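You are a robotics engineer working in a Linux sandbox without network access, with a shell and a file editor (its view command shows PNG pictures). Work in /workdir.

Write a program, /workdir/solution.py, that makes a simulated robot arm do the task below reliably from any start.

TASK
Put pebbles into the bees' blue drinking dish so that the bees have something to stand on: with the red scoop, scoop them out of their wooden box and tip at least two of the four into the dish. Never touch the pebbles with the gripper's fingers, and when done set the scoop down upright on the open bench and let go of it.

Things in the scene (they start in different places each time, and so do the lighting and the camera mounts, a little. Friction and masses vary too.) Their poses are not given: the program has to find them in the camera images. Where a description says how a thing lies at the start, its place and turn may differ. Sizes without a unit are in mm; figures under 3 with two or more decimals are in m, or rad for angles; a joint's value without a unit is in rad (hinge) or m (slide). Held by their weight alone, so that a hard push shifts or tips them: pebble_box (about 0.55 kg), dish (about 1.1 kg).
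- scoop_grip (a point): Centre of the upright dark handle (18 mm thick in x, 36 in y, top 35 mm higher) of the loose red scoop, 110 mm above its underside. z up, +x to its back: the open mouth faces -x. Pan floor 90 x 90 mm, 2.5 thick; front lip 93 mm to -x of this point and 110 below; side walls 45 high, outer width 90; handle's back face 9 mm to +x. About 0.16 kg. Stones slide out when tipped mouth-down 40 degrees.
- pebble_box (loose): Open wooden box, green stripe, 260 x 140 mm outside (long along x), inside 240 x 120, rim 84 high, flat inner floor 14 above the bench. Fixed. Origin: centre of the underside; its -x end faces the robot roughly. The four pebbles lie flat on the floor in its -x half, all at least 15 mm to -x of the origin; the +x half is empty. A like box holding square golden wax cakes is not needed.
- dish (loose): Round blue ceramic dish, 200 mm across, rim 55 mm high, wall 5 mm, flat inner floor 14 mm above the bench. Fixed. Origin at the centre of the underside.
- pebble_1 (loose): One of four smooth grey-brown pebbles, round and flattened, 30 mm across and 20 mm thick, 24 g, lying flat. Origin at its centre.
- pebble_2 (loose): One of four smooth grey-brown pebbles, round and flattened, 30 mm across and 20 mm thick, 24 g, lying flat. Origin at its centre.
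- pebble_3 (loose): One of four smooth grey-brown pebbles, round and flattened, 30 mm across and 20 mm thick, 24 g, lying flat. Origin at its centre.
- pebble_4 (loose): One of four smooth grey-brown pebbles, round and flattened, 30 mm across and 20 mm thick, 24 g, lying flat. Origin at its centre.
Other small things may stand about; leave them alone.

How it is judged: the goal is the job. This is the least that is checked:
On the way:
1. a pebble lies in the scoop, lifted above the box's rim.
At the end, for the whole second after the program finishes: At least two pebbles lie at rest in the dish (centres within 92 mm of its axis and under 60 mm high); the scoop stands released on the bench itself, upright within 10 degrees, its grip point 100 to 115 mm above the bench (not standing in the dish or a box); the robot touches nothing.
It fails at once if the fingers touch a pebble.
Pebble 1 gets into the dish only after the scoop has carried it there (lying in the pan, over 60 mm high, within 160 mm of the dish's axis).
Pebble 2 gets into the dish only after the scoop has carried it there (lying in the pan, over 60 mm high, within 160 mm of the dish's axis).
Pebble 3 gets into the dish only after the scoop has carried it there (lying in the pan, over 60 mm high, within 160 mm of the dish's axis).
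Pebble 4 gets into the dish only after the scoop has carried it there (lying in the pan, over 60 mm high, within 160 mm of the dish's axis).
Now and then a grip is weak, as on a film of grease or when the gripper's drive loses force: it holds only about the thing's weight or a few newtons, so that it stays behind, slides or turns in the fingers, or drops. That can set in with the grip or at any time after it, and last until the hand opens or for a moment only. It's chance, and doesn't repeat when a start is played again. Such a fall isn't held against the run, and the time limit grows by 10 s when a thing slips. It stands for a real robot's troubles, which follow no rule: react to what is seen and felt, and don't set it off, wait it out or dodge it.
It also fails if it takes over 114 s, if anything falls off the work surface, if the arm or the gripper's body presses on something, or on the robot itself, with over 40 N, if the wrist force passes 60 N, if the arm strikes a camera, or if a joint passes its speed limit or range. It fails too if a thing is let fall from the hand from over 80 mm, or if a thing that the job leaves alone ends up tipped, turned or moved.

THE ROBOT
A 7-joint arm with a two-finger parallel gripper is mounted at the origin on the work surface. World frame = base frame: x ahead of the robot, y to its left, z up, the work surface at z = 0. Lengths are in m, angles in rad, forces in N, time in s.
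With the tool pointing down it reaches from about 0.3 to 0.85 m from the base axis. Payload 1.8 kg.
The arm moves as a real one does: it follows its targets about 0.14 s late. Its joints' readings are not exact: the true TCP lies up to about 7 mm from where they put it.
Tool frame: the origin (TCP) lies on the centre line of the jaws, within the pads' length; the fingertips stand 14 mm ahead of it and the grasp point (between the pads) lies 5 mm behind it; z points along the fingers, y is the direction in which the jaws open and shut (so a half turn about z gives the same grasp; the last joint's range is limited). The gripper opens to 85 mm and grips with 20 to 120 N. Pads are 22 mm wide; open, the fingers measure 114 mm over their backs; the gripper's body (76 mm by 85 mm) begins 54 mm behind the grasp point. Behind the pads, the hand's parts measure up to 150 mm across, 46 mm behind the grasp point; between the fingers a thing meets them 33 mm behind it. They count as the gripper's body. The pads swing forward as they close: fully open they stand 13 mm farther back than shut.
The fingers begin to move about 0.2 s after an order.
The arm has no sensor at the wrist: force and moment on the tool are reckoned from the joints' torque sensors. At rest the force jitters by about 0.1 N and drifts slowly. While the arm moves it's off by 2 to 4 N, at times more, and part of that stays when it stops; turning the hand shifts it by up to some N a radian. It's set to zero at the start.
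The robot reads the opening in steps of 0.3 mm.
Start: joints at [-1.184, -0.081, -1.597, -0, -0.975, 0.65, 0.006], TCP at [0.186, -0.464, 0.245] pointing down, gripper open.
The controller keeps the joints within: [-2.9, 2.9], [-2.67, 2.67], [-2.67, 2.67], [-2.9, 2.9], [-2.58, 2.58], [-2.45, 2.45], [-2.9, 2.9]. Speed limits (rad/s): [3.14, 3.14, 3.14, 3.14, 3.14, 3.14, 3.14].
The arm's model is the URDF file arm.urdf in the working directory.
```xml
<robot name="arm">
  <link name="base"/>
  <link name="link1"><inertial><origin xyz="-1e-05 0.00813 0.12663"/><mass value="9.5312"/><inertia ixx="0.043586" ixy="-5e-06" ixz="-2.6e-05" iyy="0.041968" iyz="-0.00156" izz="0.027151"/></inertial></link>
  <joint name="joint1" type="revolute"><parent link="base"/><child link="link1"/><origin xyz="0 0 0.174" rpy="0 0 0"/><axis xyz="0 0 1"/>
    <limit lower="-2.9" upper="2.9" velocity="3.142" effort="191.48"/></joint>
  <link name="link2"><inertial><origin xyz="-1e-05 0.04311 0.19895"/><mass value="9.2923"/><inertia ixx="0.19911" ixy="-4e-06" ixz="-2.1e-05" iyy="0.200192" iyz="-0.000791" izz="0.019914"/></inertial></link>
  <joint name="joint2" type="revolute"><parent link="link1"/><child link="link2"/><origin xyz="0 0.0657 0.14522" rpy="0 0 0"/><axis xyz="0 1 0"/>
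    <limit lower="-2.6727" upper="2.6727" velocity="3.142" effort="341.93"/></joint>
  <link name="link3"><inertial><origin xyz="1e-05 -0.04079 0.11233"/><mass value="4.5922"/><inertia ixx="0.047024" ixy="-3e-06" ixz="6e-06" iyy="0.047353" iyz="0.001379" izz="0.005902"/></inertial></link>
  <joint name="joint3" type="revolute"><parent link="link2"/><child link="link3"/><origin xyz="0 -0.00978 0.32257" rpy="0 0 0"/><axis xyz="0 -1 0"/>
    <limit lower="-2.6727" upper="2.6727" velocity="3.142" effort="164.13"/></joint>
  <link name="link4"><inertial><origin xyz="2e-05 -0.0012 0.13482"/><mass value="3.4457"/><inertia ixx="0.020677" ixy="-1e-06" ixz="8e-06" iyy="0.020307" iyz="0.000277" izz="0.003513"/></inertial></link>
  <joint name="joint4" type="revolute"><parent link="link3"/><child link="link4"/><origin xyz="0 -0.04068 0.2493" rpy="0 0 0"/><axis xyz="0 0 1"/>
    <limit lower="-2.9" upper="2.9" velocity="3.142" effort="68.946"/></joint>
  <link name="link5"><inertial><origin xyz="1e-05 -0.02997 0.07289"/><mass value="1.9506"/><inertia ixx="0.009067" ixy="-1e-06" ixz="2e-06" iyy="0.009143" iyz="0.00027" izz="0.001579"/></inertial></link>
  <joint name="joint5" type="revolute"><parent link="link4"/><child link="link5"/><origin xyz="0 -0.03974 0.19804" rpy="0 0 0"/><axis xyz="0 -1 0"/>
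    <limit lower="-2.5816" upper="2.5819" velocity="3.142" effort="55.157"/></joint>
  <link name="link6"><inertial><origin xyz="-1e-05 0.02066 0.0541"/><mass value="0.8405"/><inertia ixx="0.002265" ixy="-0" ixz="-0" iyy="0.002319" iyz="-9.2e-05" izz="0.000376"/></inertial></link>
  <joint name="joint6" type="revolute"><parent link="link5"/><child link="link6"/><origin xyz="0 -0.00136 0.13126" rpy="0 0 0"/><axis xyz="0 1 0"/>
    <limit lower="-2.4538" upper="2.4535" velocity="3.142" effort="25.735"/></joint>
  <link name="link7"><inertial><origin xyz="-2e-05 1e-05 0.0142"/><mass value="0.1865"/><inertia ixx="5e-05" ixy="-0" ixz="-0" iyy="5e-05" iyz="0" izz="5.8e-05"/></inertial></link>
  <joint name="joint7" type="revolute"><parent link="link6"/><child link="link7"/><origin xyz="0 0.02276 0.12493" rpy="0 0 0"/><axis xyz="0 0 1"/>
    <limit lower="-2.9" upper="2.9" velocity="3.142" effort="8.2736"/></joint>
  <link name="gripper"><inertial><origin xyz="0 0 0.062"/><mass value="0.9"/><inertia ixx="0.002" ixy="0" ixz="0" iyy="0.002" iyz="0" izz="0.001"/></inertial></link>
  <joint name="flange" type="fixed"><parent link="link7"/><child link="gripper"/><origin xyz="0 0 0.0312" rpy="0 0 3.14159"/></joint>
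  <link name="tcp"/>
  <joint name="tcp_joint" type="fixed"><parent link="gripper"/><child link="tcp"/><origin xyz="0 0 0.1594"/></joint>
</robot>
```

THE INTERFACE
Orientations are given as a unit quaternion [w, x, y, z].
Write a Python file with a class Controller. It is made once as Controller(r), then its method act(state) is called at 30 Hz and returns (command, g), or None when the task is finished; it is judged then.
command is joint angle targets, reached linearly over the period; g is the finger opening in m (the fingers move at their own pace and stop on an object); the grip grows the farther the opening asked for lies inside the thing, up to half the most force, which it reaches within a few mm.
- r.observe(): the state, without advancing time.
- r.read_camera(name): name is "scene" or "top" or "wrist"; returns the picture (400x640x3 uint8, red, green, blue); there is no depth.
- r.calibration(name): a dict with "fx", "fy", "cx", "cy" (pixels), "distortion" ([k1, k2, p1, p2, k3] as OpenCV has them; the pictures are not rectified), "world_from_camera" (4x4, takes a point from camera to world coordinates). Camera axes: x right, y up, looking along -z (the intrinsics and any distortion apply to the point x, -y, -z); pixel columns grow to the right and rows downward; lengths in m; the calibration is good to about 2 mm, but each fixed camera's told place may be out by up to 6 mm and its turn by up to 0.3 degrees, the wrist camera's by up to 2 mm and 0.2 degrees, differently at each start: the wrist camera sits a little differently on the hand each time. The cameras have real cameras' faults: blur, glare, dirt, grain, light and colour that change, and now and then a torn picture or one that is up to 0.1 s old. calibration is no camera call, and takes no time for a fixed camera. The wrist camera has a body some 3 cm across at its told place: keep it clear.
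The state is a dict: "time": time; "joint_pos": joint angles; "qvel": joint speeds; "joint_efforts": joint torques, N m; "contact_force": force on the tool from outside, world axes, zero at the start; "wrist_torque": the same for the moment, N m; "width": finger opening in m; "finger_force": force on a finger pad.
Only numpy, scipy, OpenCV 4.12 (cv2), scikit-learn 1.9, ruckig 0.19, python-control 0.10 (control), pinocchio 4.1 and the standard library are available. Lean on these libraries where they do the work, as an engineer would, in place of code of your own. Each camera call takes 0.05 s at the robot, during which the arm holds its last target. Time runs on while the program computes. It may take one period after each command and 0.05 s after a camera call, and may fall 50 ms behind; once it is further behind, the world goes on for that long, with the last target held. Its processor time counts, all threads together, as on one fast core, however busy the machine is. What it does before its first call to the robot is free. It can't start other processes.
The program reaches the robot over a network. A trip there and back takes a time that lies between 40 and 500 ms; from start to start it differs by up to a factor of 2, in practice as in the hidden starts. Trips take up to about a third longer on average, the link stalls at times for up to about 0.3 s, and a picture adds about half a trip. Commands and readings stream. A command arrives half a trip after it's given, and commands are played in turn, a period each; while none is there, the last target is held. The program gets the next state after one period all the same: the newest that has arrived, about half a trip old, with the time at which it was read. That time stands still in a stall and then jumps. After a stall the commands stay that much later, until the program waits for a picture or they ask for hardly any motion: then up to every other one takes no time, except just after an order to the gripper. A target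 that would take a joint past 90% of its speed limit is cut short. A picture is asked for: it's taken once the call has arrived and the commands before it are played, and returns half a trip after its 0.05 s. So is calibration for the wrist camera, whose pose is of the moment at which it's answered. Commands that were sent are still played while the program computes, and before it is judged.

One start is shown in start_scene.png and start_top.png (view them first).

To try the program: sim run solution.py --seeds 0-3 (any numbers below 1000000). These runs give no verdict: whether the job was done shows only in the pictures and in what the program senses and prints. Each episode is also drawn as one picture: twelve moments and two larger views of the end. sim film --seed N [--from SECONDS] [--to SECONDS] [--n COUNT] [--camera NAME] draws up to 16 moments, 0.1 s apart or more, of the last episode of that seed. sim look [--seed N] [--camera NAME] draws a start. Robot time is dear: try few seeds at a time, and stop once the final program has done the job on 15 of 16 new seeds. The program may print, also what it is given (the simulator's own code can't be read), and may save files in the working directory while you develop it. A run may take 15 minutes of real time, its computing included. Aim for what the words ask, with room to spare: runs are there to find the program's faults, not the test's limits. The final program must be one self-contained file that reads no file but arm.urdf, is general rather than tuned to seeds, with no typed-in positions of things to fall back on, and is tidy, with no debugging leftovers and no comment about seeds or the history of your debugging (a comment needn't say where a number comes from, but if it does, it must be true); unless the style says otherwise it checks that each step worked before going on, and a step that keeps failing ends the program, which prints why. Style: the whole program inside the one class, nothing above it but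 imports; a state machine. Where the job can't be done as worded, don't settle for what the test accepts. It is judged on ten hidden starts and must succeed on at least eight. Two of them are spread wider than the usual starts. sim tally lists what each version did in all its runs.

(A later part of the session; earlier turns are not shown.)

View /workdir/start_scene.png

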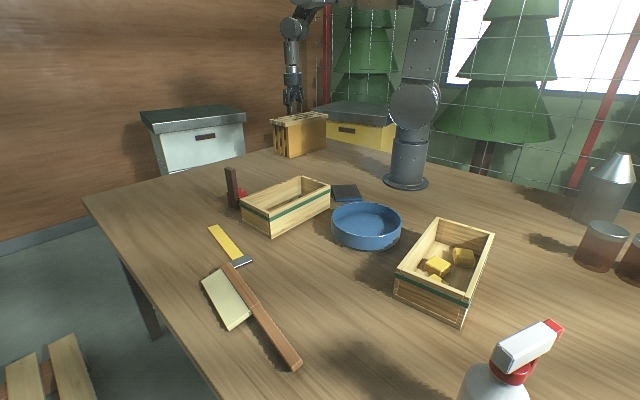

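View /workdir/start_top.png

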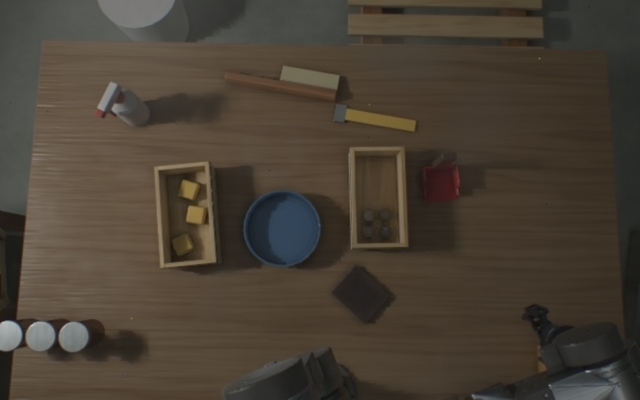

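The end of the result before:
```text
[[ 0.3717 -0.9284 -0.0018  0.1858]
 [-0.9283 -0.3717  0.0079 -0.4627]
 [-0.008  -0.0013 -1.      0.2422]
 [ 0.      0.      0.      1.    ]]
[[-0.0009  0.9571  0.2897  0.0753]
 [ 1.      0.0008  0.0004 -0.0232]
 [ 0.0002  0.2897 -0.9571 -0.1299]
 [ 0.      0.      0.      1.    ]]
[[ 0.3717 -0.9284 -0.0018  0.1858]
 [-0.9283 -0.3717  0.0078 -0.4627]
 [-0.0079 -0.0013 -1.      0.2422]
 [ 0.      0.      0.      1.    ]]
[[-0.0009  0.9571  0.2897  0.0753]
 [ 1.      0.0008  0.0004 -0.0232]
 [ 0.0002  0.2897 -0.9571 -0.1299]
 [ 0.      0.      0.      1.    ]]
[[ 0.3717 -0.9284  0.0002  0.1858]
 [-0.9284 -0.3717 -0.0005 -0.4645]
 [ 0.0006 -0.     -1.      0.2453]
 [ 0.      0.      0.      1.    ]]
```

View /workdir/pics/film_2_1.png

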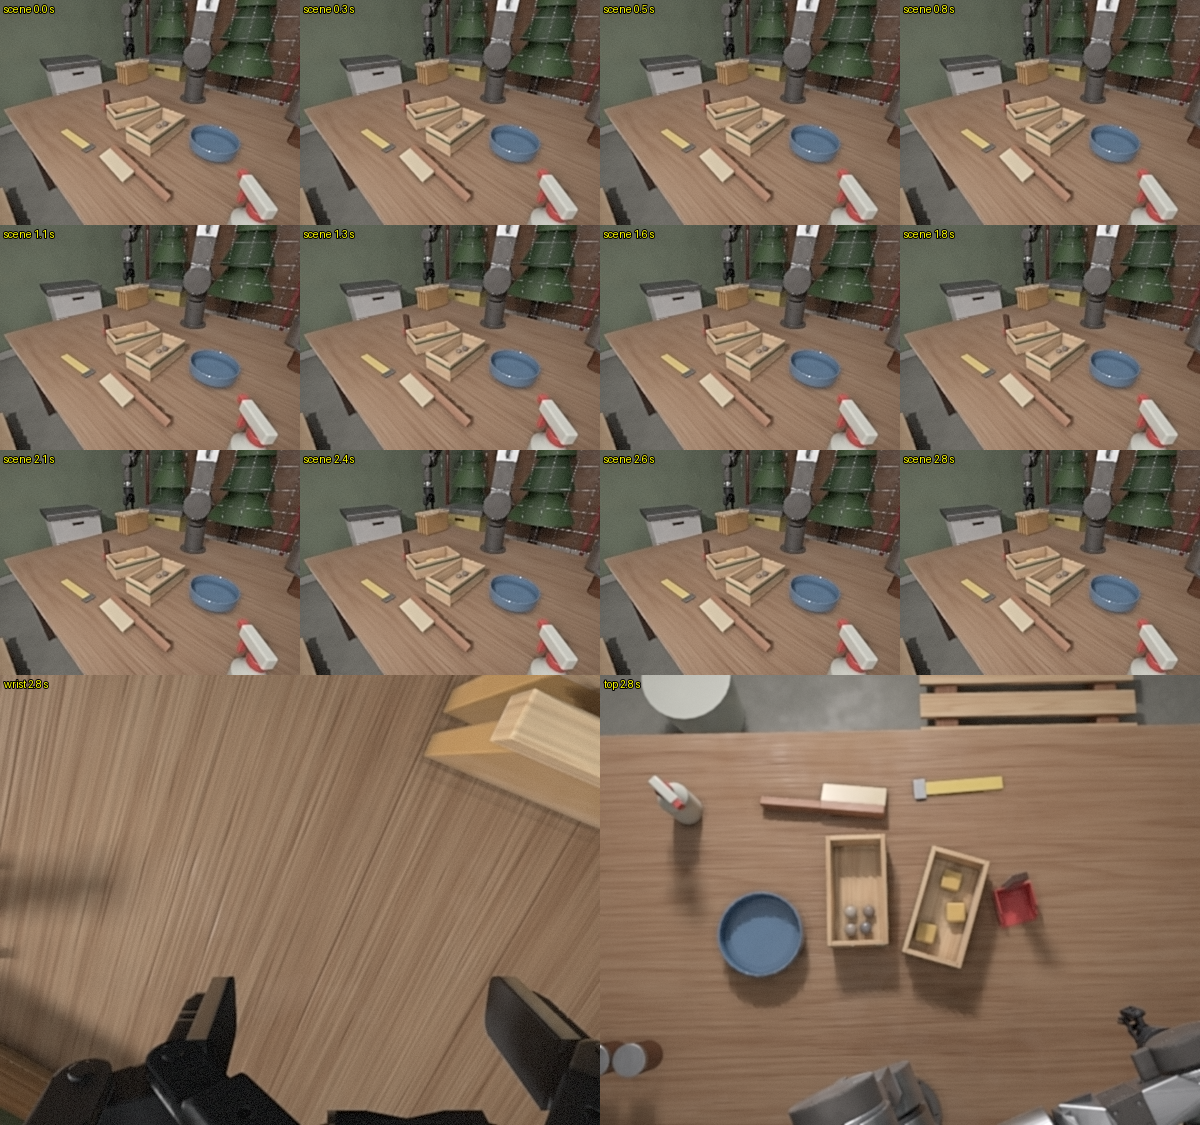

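```bash
cd /workdir; mkdir -p looks; for s in $(seq 10 33); do p=$(sim look --seed $s --camera top | awk '{print $2}'); mv $p looks/top_$s.png; done; python -c "
import cv2,numpy as np
a=[cv2.imread(f'looks/top_{i}.png')[50:350,80:560] for i in range(10,34)]
cv2.imwrite('m.png',np.vstack([np.hstack(a[i:i+4]) for i in range(0,24,4)]))"
```

View /workdir/m.png

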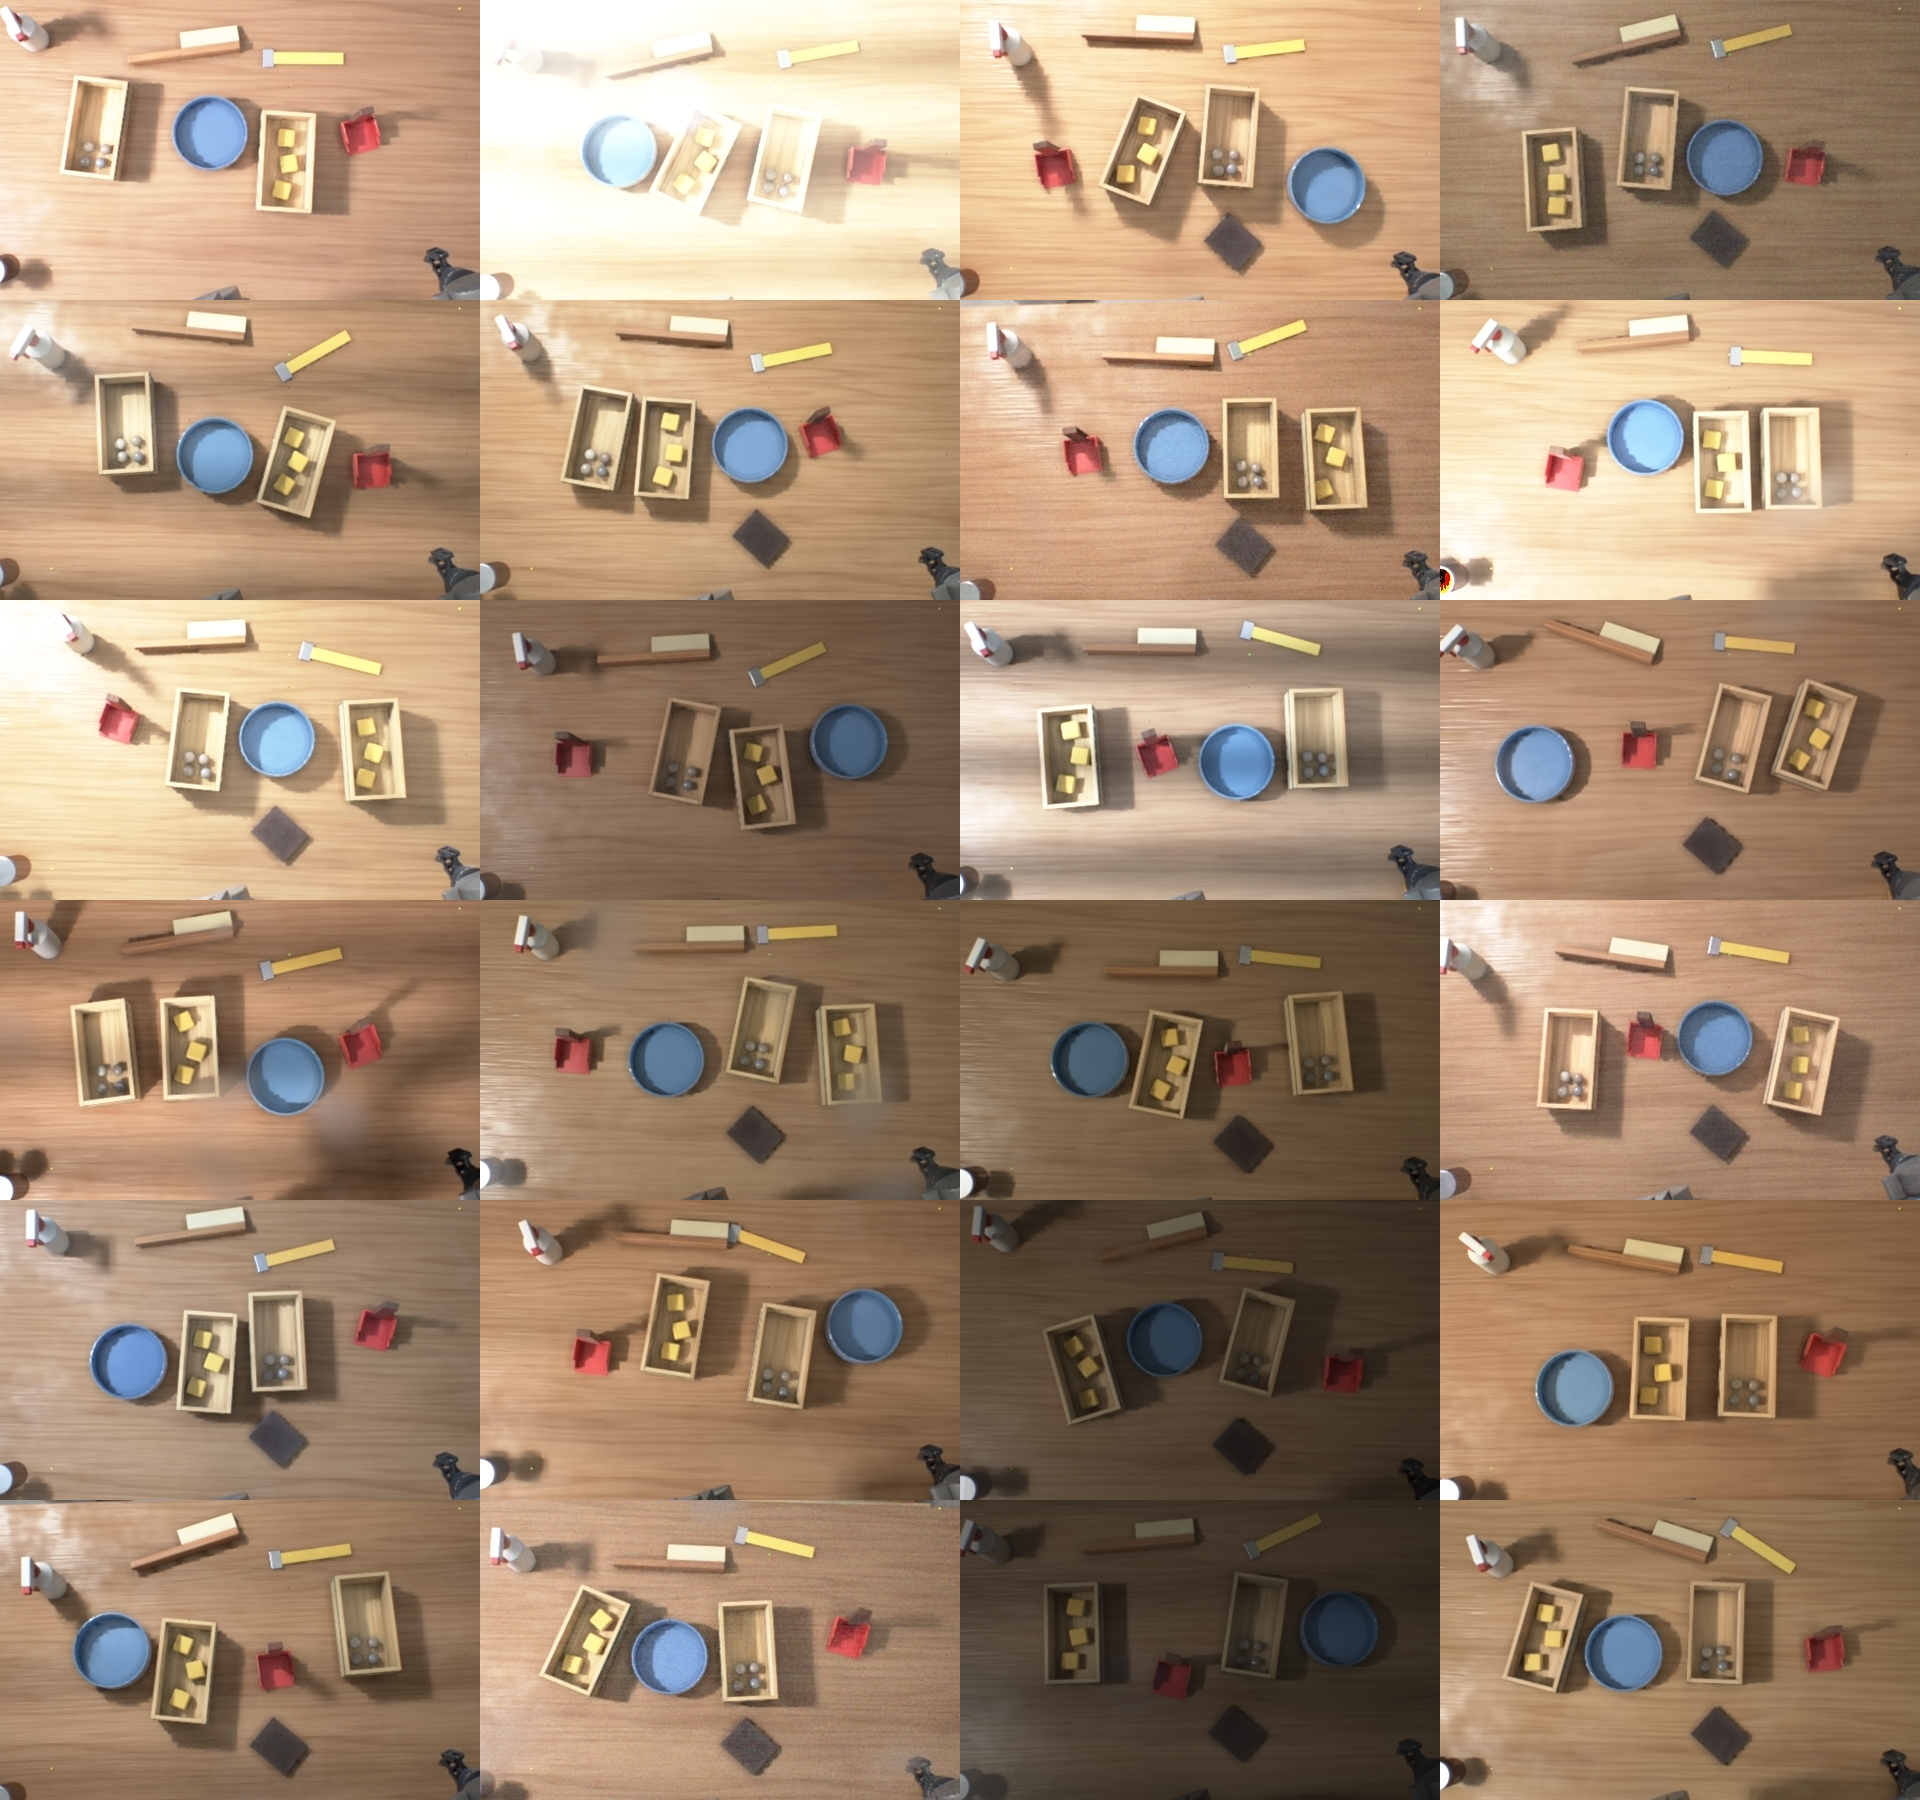

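```bash
cd /workdir; cat > dev/top.py <<'E'
import cv2,numpy as np,pickle,glob,time
from scipy.spatial.transform import Rotation as R
def project(cal,P):
    T=cal['world_from_camera']; p=((P-T[:3,3])@T[:3,:3])*[1,-1,-1]
    x=p[...,0]/p[...,2]; y=p[...,1]/p[...,2]; k1,k2,p1,p2,k3=cal['distortion']; r2=x*x+y*y
    g=1+r2*(k1+r2*(k2+r2*k3))
    return np.stack([(x*g+2*p1*x*y+p2*(r2+2*x*x))*cal['fx']+cal['cx'],(y*g+p1*(r2+2*y*y)+2*p2*x*y)*cal['fy']+cal['cy']],-1)
def sample(img,cal,P):
    uv=project(cal,P).astype(np.float32); return cv2.remap(img,uv[...,0],uv[...,1],cv2.INTER_LINEAR,borderMode=cv2.BORDER_REPLICATE)
S=0.0025
def grid(z):
    X,Y=np.meshgrid(np.arange(.2,.9,S),np.arange(-.62,.62,S),indexing='ij'); return np.dstack([X,Y,np.full_like(X,z)])
def boxes(img,cal):
    G=grid(.084); pl=sample(img,cal,G).astype(np.float32)
    L=np.log(pl.sum(2)+15); L=cv2.GaussianBlur(L,(0,0),.8)
    best=np.zeros(L.shape,np.float32)-9; ang=np.zeros(L.shape)
    h,w=L.shape
    sh=lambda A,d: cv2.warpAffine(A,np.float32([[1,0,-d[1]/S],[0,1,-d[0]/S]]),(w,h),borderMode=cv2.BORDER_REPLICATE)
    for a in np.radians(np.arange(-60,61,3)):
        u=np.array([np.cos(a),np.sin(a)]); v=np.array([-u[1],u[0]]); sides=[]
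        for n,t,off,half in ((v,u,.065,.12),(u,v,.125,.06)):
            d1=np.clip(L-sh(L,n*.009),-.15,.15); d2=np.clip(L-sh(L,-n*.009),-.15,.15)
            rd=np.minimum(d1,d2)+.5*(d1+d2)
            k=int(half/S); K=np.zeros((2*k+1,2*k+1),np.float32)
            cv2.line(K,tuple(np.round(k-t[::-1]*k).astype(int)),tuple(np.round(k+t[::-1]*k).astype(int)),1.0); K/=K.sum()
            ln=cv2.filter2D(rd,-1,K)
            sides+=[sh(ln,n*off),sh(ln,-n*off)]
        sc=np.mean(sides,0)+np.min(sides,0)
        m=sc>best; best[m]=sc[m]; ang[m]=a
    out=[]
    for i in range(3):
        r,c=np.unravel_index(best.argmax(),best.shape); out.append((G[r,c,0],G[r,c,1],ang[r,c],best[r,c])); cv2.circle(best,(int(c),int(r)),int(.135/S),-9,-1)
    return out
if __name__=='__main__':
    cal=pickle.load(open(sorted(glob.glob('data/cap*'))[0],'rb'))['top_cal']; ims=[]
    for i in range(10,34):
        img=cv2.imread(f'looks/top_{i}.png')[...,::-1].copy(); t=time.process_time(); B=boxes(img,cal); 
        ys=[]
        for x,y,a,s in B[:2]:
            X,Y=np.meshgrid(np.arange(-.11,.11,S),np.arange(-.045,.045,S),indexing='ij')
            P=np.dstack([x+X*np.cos(a)-Y*np.sin(a),y+X*np.sin(a)+Y*np.cos(a),X*0+.03])
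            p=cv2.GaussianBlur(sample(img,cal,P).astype(np.float32),(0,0),1.5)+5; c=np.log(p[...,2]*2/(p[...,0]+p[...,1])); ys.append(np.percentile(c,[8,50,94]).round(2))
        print(i,round(time.process_time()-t,2),np.round(B,2)[:,3],np.round(B,2)[:2,:3].tolist(),ys)
        for x,y,a,s in B[:2]:
            P=np.array([[x+X*np.cos(a)-Y*np.sin(a),y+X*np.sin(a)+Y*np.cos(a),.084] for X,Y in ((.13,.07),(.13,-.07),(-.13,-.07),(-.13,.07))])
            cv2.polylines(img,[project(cal,P).round().astype(int)],True,(0,255,0))
        ims.append(img[90:310,100:540,::-1])
    cv2.imwrite('m.png',np.vstack([np.hstack(ims[i:i+4]) for i in range(0,24,4)]))
E
python dev/top.py
```

View /workdir/m.png

```text
10 3.24 [0.36 0.33 0.08] [[0.46, -0.12, -0.05], [0.56, 0.38, -0.1]] [array([-0.55, -0.44, -0.33]), array([-0.41, -0.26, -0.07])]
11 3.07 [0.12 0.11 0.04] [[0.47, -0.17, -0.26], [0.47, 0.06, -0.47]] [array([-0.25, -0.16, -0.07]), array([-0.28, -0.22, -0.09])]
12 3.2 [0.42 0.35 0.06] [[0.53, -0.07, -0.1], [0.5, 0.15, -0.37]] [array([-0.4 , -0.35, -0.17]), array([-0.61, -0.44, -0.28])]
13 3.23 [0.44 0.43 0.1 ] [[0.43, 0.33, 0.05], [0.53, 0.08, -0.1]] [array([-0.55, -0.44, -0.32]), array([-0.35, -0.29, -0.14])]
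14 3.12 [0.44 0.43 0.08] [[0.57, 0.3, 0.05], [0.46, -0.14, -0.31]] [array([-0.28, -0.22, -0.11]), array([-0.58, -0.4 , -0.27])]
15 3.13 [0.44 0.41 0.06] [[0.51, 0.14, -0.1], [0.54, 0.32, -0.21]] [array([-0.51, -0.4 , -0.3 ]), array([-0.35, -0.27, -0.14])]
16 3.01 [0.46 0.43 0.08] [[0.47, -0.35, 0.0], [0.5, -0.13, 0.0]] [array([-0.62, -0.5 , -0.37]), array([-0.41, -0.36, -0.19])]
17 3.21 [0.42 0.27 0.06] [[0.46, -0.1, 0.0], [0.47, -0.29, 0.0]] [array([-0.54, -0.34, -0.14]), array([-0.36, -0.27, -0.13])]
18 3.15 [0.37 0.3  0.06] [[0.53, 0.11, -0.1], [0.49, -0.35, 0.0]] [array([-0.35, -0.32, -0.13]), array([-0.57, -0.43, -0.34])]
19 3.26 [0.43 0.41 0.07] [[0.42, -0.1, 0.05], [0.49, 0.09, -0.21]] [array([-0.65, -0.49, -0.35]), array([-0.4 , -0.35, -0.16])]
20 3.19 [0.4  0.25 0.06] [[0.49, 0.34, 0.1], [0.52, -0.3, 0.0]] [array([-0.47, -0.33, -0.19]), array([-0.29, -0.27, -0.06])]
21 3.39 [0.49 0.45 0.06] [[0.52, -0.14, -0.26], [0.53, -0.35, -0.37]] [array([-0.39, -0.36, -0.18]), array([-0.68, -0.5 , -0.35])]
22 3.41 [0.42 0.38 0.08] [[0.5, 0.13, 0.05], [0.5, 0.36, 0.1]] [array([-0.63, -0.44, -0.27]), array([-0.39, -0.31, -0.16])]
23 3.33 [0.38 0.34 0.09] [[0.48, -0.34, 0.0], [0.55, -0.11, -0.21]] [array([-0.67, -0.48, -0.29]), array([-0.46, -0.39, -0.2 ])]
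24 3.15 [0.51 0.39 0.07] [[0.46, 0.09, -0.21], [0.51, -0.31, 0.05]] [array([-0.76, -0.6 , -0.44]), array([-0.53, -0.48, -0.28])]
25 3.21 [0.41 0.37 0.08] [[0.48, 0.29, -0.05], [0.46, -0.31, -0.26]] [array([-0.36, -0.3 , -0.15]), array([-0.58, -0.42, -0.32])]
26 2.97 [0.39 0.29 0.07] [[0.47, 0.09, -0.05], [0.52, -0.09, 0.0]] [array([-0.48, -0.3 , -0.2 ]), array([-0.27, -0.24, -0.05])]
27 2.81 [0.45 0.44 0.07] [[0.48, -0.16, -0.16], [0.56, 0.12, -0.16]] [array([-0.43, -0.4 , -0.2 ]), array([-0.69, -0.56, -0.42])]
28 2.99 [0.48 0.34 0.07] [[0.45, 0.31, 0.26], [0.51, -0.15, -0.26]] [array([-0.68, -0.52, -0.38]), array([-0.43, -0.39, -0.2 ])]
29 3.06 [0.54 0.42 0.07] [[0.45, -0.17, -0.05], [0.45, 0.06, -0.05]] [array([-0.53, -0.49, -0.31]), array([-0.78, -0.6 , -0.47])]
30 2.73 [0.48 0.46 0.07] [[0.45, 0.15, -0.1], [0.56, -0.33, 0.05]] [array([-0.6 , -0.46, -0.32]), array([-0.37, -0.33, -0.15])]
31 2.88 [0.51 0.31 0.1 ] [[0.53, 0.35, -0.42], [0.49, -0.07, 0.0]] [array([-0.55, -0.43, -0.3 ]), array([-0.4 , -0.36, -0.14])]
32 2.77 [0.48 0.39 0.1 ] [[0.55, 0.34, 0.0], [0.56, -0.14, -0.21]] [array([-0.61, -0.47, -0.32]), array([-0.36, -0.33, -0.16])]
33 2.83 [0.45 0.43 0.07] [[0.54, -0.09, -0.05], [0.54, 0.36, -0.26]] [array([-0.44, -0.41, -0.19]), array([-0.64, -0.49, -0.33])]
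```

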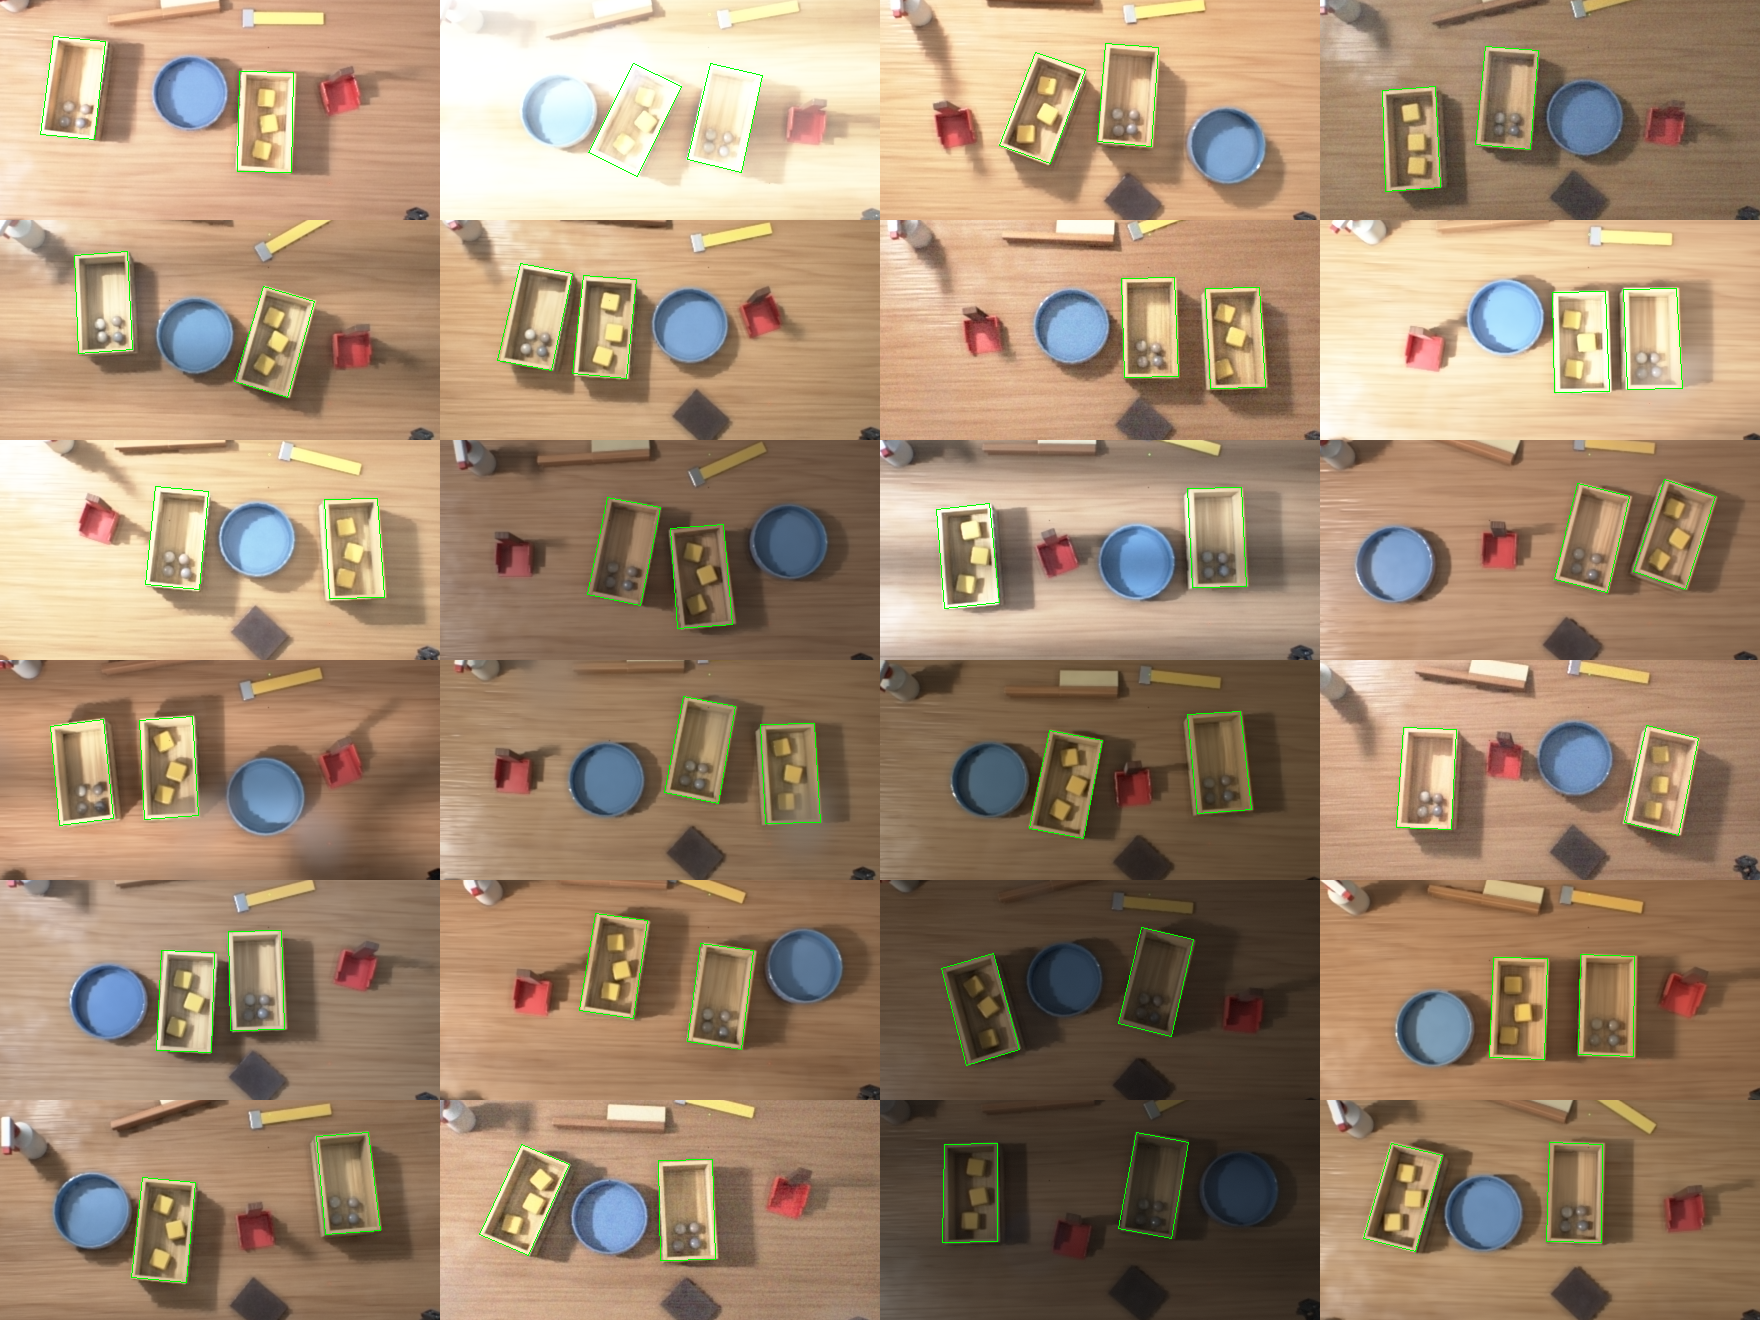

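```bash
cd /workdir; cat > dev/exp1.py <<'E'
import cv2, numpy as np, pinocchio as pin, pickle, time
from scipy.spatial.transform import Rotation, Slerp
class Controller:
    DT=1/30
    def __init__(s,r):
        cv2.setNumThreads(1)
        s.r=r; s.model=pin.buildModelFromUrdf('arm.urdf'); s.data=s.model.createData(); s.tcp=s.model.getFrameId('tcp')
        s.s=r.observe(); s.q=np.array(s.s['joint_pos']); s.g=.085; s.gen=s.main(); s.log=[]; s.pics={}
        s.mount=np.linalg.inv(s.fk(s.q))@r.calibration('wrist')['world_from_camera']; s.wcal=r.calibration('wrist')
    def act(s,st):
        s.s=st
        try: next(s.gen)
        except StopIteration:
            pickle.dump(dict(log=s.log,pics=s.pics),open(f'data/e1_{time.time():.1f}.pkl','wb')); return None
        s.log.append((dict(st),s.q.copy(),s.g))
        return s.q.copy(),s.g
    def fk(s,q):
        pin.framesForwardKinematics(s.model,s.data,np.asarray(q,float)); return s.data.oMf[s.tcp].homogeneous.copy()
    def ik(s,T,q):
        q=q.copy()
        for i in range(30):
            F=s.fk(q); e=np.r_[T[:3,3]-F[:3,3],pin.log3(T[:3,:3]@F[:3,:3].T)]
            if np.linalg.norm(e)<1e-5: break
            J=pin.computeFrameJacobian(s.model,s.data,q,s.tcp,pin.LOCAL_WORLD_ALIGNED)
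            Ji=J.T@np.linalg.inv(J@J.T+1e-5*np.eye(6)); q+=Ji@e
        return q
    def move(s,T,v=.35,w=1.2):
        A=s.fk(s.q); rv=pin.log3(A[:3,:3].T@T[:3,:3]); d=np.linalg.norm(T[:3,3]-A[:3,3])
        n=int(max(d/v*1.6,np.linalg.norm(rv)/w*1.6,np.sqrt(d*6/1.0),.3)/s.DT)
        for i in range(1,n+1):
            u=i/n; u=u**3*(10-15*u+6*u*u); X=np.eye(4); X[:3,:3]=A[:3,:3]@pin.exp3(rv*u); X[:3,3]=A[:3,3]+u*(T[:3,3]-A[:3,3]); s.q=s.ik(X,s.q); yield
    def wait(s,t):
        for i in range(int(t/s.DT)): yield
    def pose(s,x,y,z,yaw=0,pitch=0):
        T=np.eye(4); T[:3,:3]=Rotation.from_euler('ZY',[yaw,-pitch]).as_matrix(); T[:3,3]=x,y,z; return T
    def snap(s,name):
        yield from s.wait(.5)
        im=s.r.read_camera('wrist'); st=s.r.observe(); cal=dict(s.wcal); cal['world_from_camera']=s.fk(st['joint_pos'])@s.mount
        s.pics[name]=(im,cal,st,s.q.copy()); print(name,st['time'],np.round(st['joint_pos']-s.q,4),st['contact_force'].round(2),st['wrist_torque'].round(3),st['width'],st['finger_force'])
    def project(s,cal,P):
        T=cal['world_from_camera']; p=((P-T[:3,3])@T[:3,:3])*[1,-1,-1]
        x=p[...,0]/p[...,2]; y=p[...,1]/p[...,2]; k1,k2,p1,p2,k3=cal['distortion']; r2=x*x+y*y
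        g=1+r2*(k1+r2*(k2+r2*k3))
        return np.stack([(x*g+2*p1*x*y+p2*(r2+2*x*x))*cal['fx']+cal['cx'],(y*g+p1*(r2+2*y*y)+2*p2*x*y)*cal['fy']+cal['cy']],-1)
    def plan(s,img,cal,T,hx,hy,S):
        X,Y=np.meshgrid(np.arange(-hx,hx+S/2,S),np.arange(-hy,hy+S/2,S),indexing='ij'); P=np.dstack([X,Y,X*0])@T[:3,:3].T+T[:3,3]
        uv=s.project(cal,P).astype(np.float32); return cv2.remap(img,uv[...,0],uv[...,1],cv2.INTER_LINEAR,borderMode=cv2.BORDER_REPLICATE).astype(np.float32),P
    def main(s):
        img=s.r.read_camera('top'); cal=s.r.calibration('top'); s.pics['top']=(img,cal,None,None)
        S=.003; cand=[]
        for a in np.radians(np.arange(-45,46,3)):
            p,P=s.plan(img,cal,s.pose(.52,0,.084,a),.5,.6,S); L=cv2.GaussianBlur(np.log(p.sum(2)+15),(0,0),.7); sides=[]
            for ax,off,ks in ((1,22,(1,81)),(0,42,(41,1))):
                d1=np.clip(L-np.roll(L,3,ax),-.15,.15); d2=np.clip(L-np.roll(L,-3,ax),-.15,.15)
                ln=cv2.blur(np.minimum(d1,d2)+.5*(d1+d2),ks); sides+=[np.roll(ln,off,ax),np.roll(ln,-off,ax)]
            sc=np.mean(sides,0)+np.min(sides,0)
            for k in range(2):
                i,j=np.unravel_index(sc.argmax(),sc.shape); cand.append((sc[i,j],*P[i,j,:2],a)); cv2.circle(sc,(int(j),int(i)),45,-9,-1)
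        cand.sort(reverse=True); b=[cand[0],next(c for c in cand if np.hypot(c[1]-cand[0][1],c[2]-cand[0][2])>.13)]
        def grey(c):
            p=cv2.GaussianBlur(s.plan(img,cal,s.pose(c[1],c[2],.03,c[3]),.11,.045,S)[0],(0,0),1.2)+5
            return np.percentile(np.log(p[...,2]*2/(p[...,0]+p[...,1])),[8,50,94]).sum()
        box=max(b,key=grey)[1:]
        p,P=s.plan(img,cal,s.pose(.52,0,.025),.25,.55,S); p=cv2.GaussianBlur(p,(0,0),1)+3
        red=(p[...,0]-2*p[...,1]+p[...,2])/p[...,0]; blue=(p[...,2]-p[...,0])/p[...,2]
        def peak(m,k):
            m=cv2.blur(m,(k,k)); return P[np.unravel_index(m.argmax(),m.shape)][:2]
        sc=peak(red*(p[...,0]>p[...,2]),31); dish=peak(blue,61); print(box,sc,dish)
        H=np.array([[0,1,0,0],[1,0,0,0],[0,0,-1,0],[0,0,0,1.]])
        T=s.fk(s.q); T[2,3]=.3; yield from s.move(T)
        yield from s.move(s.pose(.45,-.3,.3)@s.pose(0,0,0,-np.pi/2)@H)
        yield from s.move(s.pose(sc[0]+.045,sc[1],.3)@H); yield from s.snap('scoop30')
        yield from s.move(s.pose(sc[0]+.045,sc[1],.2)@H); yield from s.snap('scoop20')
        yield from s.move(s.pose(sc[0]-.1,sc[1]-.05,.2,0,-.6)@H); yield from s.snap('scoopfront')
        yield from s.move(s.pose(sc[0],sc[1],.3)@H)
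        yield from s.move(s.pose(*box[:2],.3,box[2])@H); yield from s.snap('box30')
        yield from s.move(s.pose(*box[:2],.22,box[2])@H); yield from s.snap('box22')
        yield from s.move(s.pose(*dish,.3)@H); yield from s.snap('dish30')
        s.pics['est']=(box,sc,dish)
E
sim run dev/exp1.py --seeds 11-11; sim run dev/exp1.py --seeds 28-28;  sim run dev/exp1.py --seeds 0-0; python -c "
import pickle,glob,cv2,numpy as np
rows=[]
for f in sorted(glob.glob('data/e1*')):
    P=pickle.load(open(f,'rb'))['pics']; a=[P[k][0][...,::-1] for k in ('scoop30','scoop20','scoopfront','box30','box22','dish30')]
    rows+=[np.hstack(a[:3]),np.hstack(a[3:])]
cv2.imwrite('m.png',np.vstack(rows))"
```

View /workdir/m.png

```text
seed 11: ran (19.67 s, 0.43 s of it while the program computed)
  peaks (forces smoothed over 0.04 s; joint_speed as a share of its limit): {'wrist_N': 1.82, 'joint_speed': 0.47}
  printed:
    (np.float64(0.4749349474069984), np.float64(-0.15910732552208226), np.float64(-0.20943951023931956)) [ 0.456 -0.385] [0.504 0.29 ]
    scoop30 6.6917 [-0.      0.0008 -0.     -0.0002 -0.0002  0.     -0.    ] [1.58 2.9  1.48] [ 0.026  0.037 -0.132] 0.084956 0.0
    scoop20 8.4917 [-0.0001 -0.0001  0.0002 -0.0001  0.0002  0.     -0.    ] [2.06 0.84 1.03] [ 0.056  0.041 -0.104] 0.084956 0.0
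    scoopfront 10.4083 [ 0.0001  0.0002 -0.0001  0.0002  0.0002 -0.0002  0.    ] [1.79 3.26 0.84] [-0.042 -0.385 -0.097] 0.084956 0.0
    box30 13.5 [-0.0002 -0.001   0.0003 -0.0001  0.0002  0.0001 -0.    ] [ 1.58  1.31 -0.05] [-0.026  0.027 -0.091] 0.084956 0.0
    box22 15.1083 [ 0.     -0.0005  0.0003 -0.0001 -0.0002 -0.     -0.    ] [1.06 1.55 3.02] [ 0.125  0.036 -0.05 ] 0.084956 0.0
    dish30 18.2083 [-0.0002 -0.0001 -0.0001  0.0008 -0.0001 -0.      0.    ] [ 2.57  0.28 -1.83] [-0.074  0.007 -0.135] 0.084956 0.0
seed 11 drawn, picture: /workdir/pics/film_3_11.png
1 run
seed 28: ran (18.24 s, 0.4 s of it while the program computed)
  peaks (forces smoothed over 0.04 s; joint_speed as a share of its limit): {'wrist_N': 2.1, 'joint_speed': 0.46}
  printed:
    (np.float64(0.5297000679828204), np.float64(-0.12993809557296349), np.float64(-0.2617993877991494)) [ 0.453 -0.37 ] [0.543 0.116]
    scoop30 6.3417 [-0.      0.0004 -0.0001  0.0001 -0.0001  0.     -0.    ] [0.22 2.76 1.43] [-0.208 -0.08   0.194] 0.084956 0.0
    scoop20 8.0917 [-0.0001  0.      0.0001 -0.0003  0.0002  0.0001 -0.    ] [-1.85  1.69  2.19] [-0.005 -0.426  0.285] 0.084956 0.0
    scoopfront 9.975 [ 0.0001  0.     -0.0001  0.0002  0.0002 -0.0002  0.    ] [-0.4   1.13 -1.04] [-0.138 -0.317  0.195] 0.084956 0.0
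    box30 13.0 [-0.0004 -0.0007 -0.0017 -0.0003  0.0003 -0.0001 -0.    ] [-1.81 -0.9   1.98] [ 0.261 -0.431  0.055] 0.084956 0.0
    box22 14.6083 [ 0.      0.0001  0.0003  0.0002  0.0001 -0.     -0.    ] [-1.27  2.71  1.69] [-0.212 -0.37   0.358] 0.084956 0.0
    dish30 16.7833 [-0.0004 -0.0001 -0.0003  0.0002 -0.0002 -0.0001  0.    ] [-1.07  0.74  0.51] [-0.006 -0.184  0.159] 0.084956 0.0
seed 28 drawn, picture: /workdir/pics/film_4_28.png
1 run
seed 0: ran (20.42 s, 0.36 s of it while the program computed)
  peaks (forces smoothed over 0.04 s; joint_speed as a share of its limit): {'wrist_N': 1.75, 'joint_speed': 0.32}
  printed:
    (np.float64(0.5198924394579164), np.float64(0.3189435505394807), np.float64(-0.15707963267948966)) [ 0.444 -0.085] [ 0.48  -0.292]
    scoop30 6.3917 [-0.0001  0.      0.0001 -0.0001  0.0001  0.0001 -0.    ] [ -3.25 -10.13  -0.67] [-1.712  0.522  0.521] 0.084956 0.0
    scoop20 8.1 [-0.     -0.0001  0.0001 -0.0001 -0.0001 -0.     -0.    ] [-2.45 -8.59 -0.26] [-1.474  0.4    0.447] 0.084956 0.0
    scoopfront 9.9417 [ 0.0001 -0.0008 -0.0002  0.0001  0.0003 -0.0003  0.    ] [-2.7  -9.16  0.39] [-1.039 -0.07   1.303] 0.084956 0.0
    box30 13.675 [-0.0002 -0.0002 -0.0002  0.0001 -0.0001 -0.0001  0.    ] [ -4.93 -10.18  -0.65] [-1.732  0.817  0.549] 0.084956 0.0
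    box22 15.275 [-0.      0.0002  0.0003  0.0001  0.0003  0.      0.    ] [-5.16 -9.11 -0.36] [-1.552  0.884  0.508] 0.084956 0.0
    dish30 18.9833 [ 0.0001 -0.0001 -0.0001  0.0001 -0.0001 -0.     -0.    ] [-3.96 -8.49 -0.95] [-1.43   0.641  0.459] 0.084956 0.0
seed 0 drawn, picture: /workdir/pics/film_5_0.png
1 run
```

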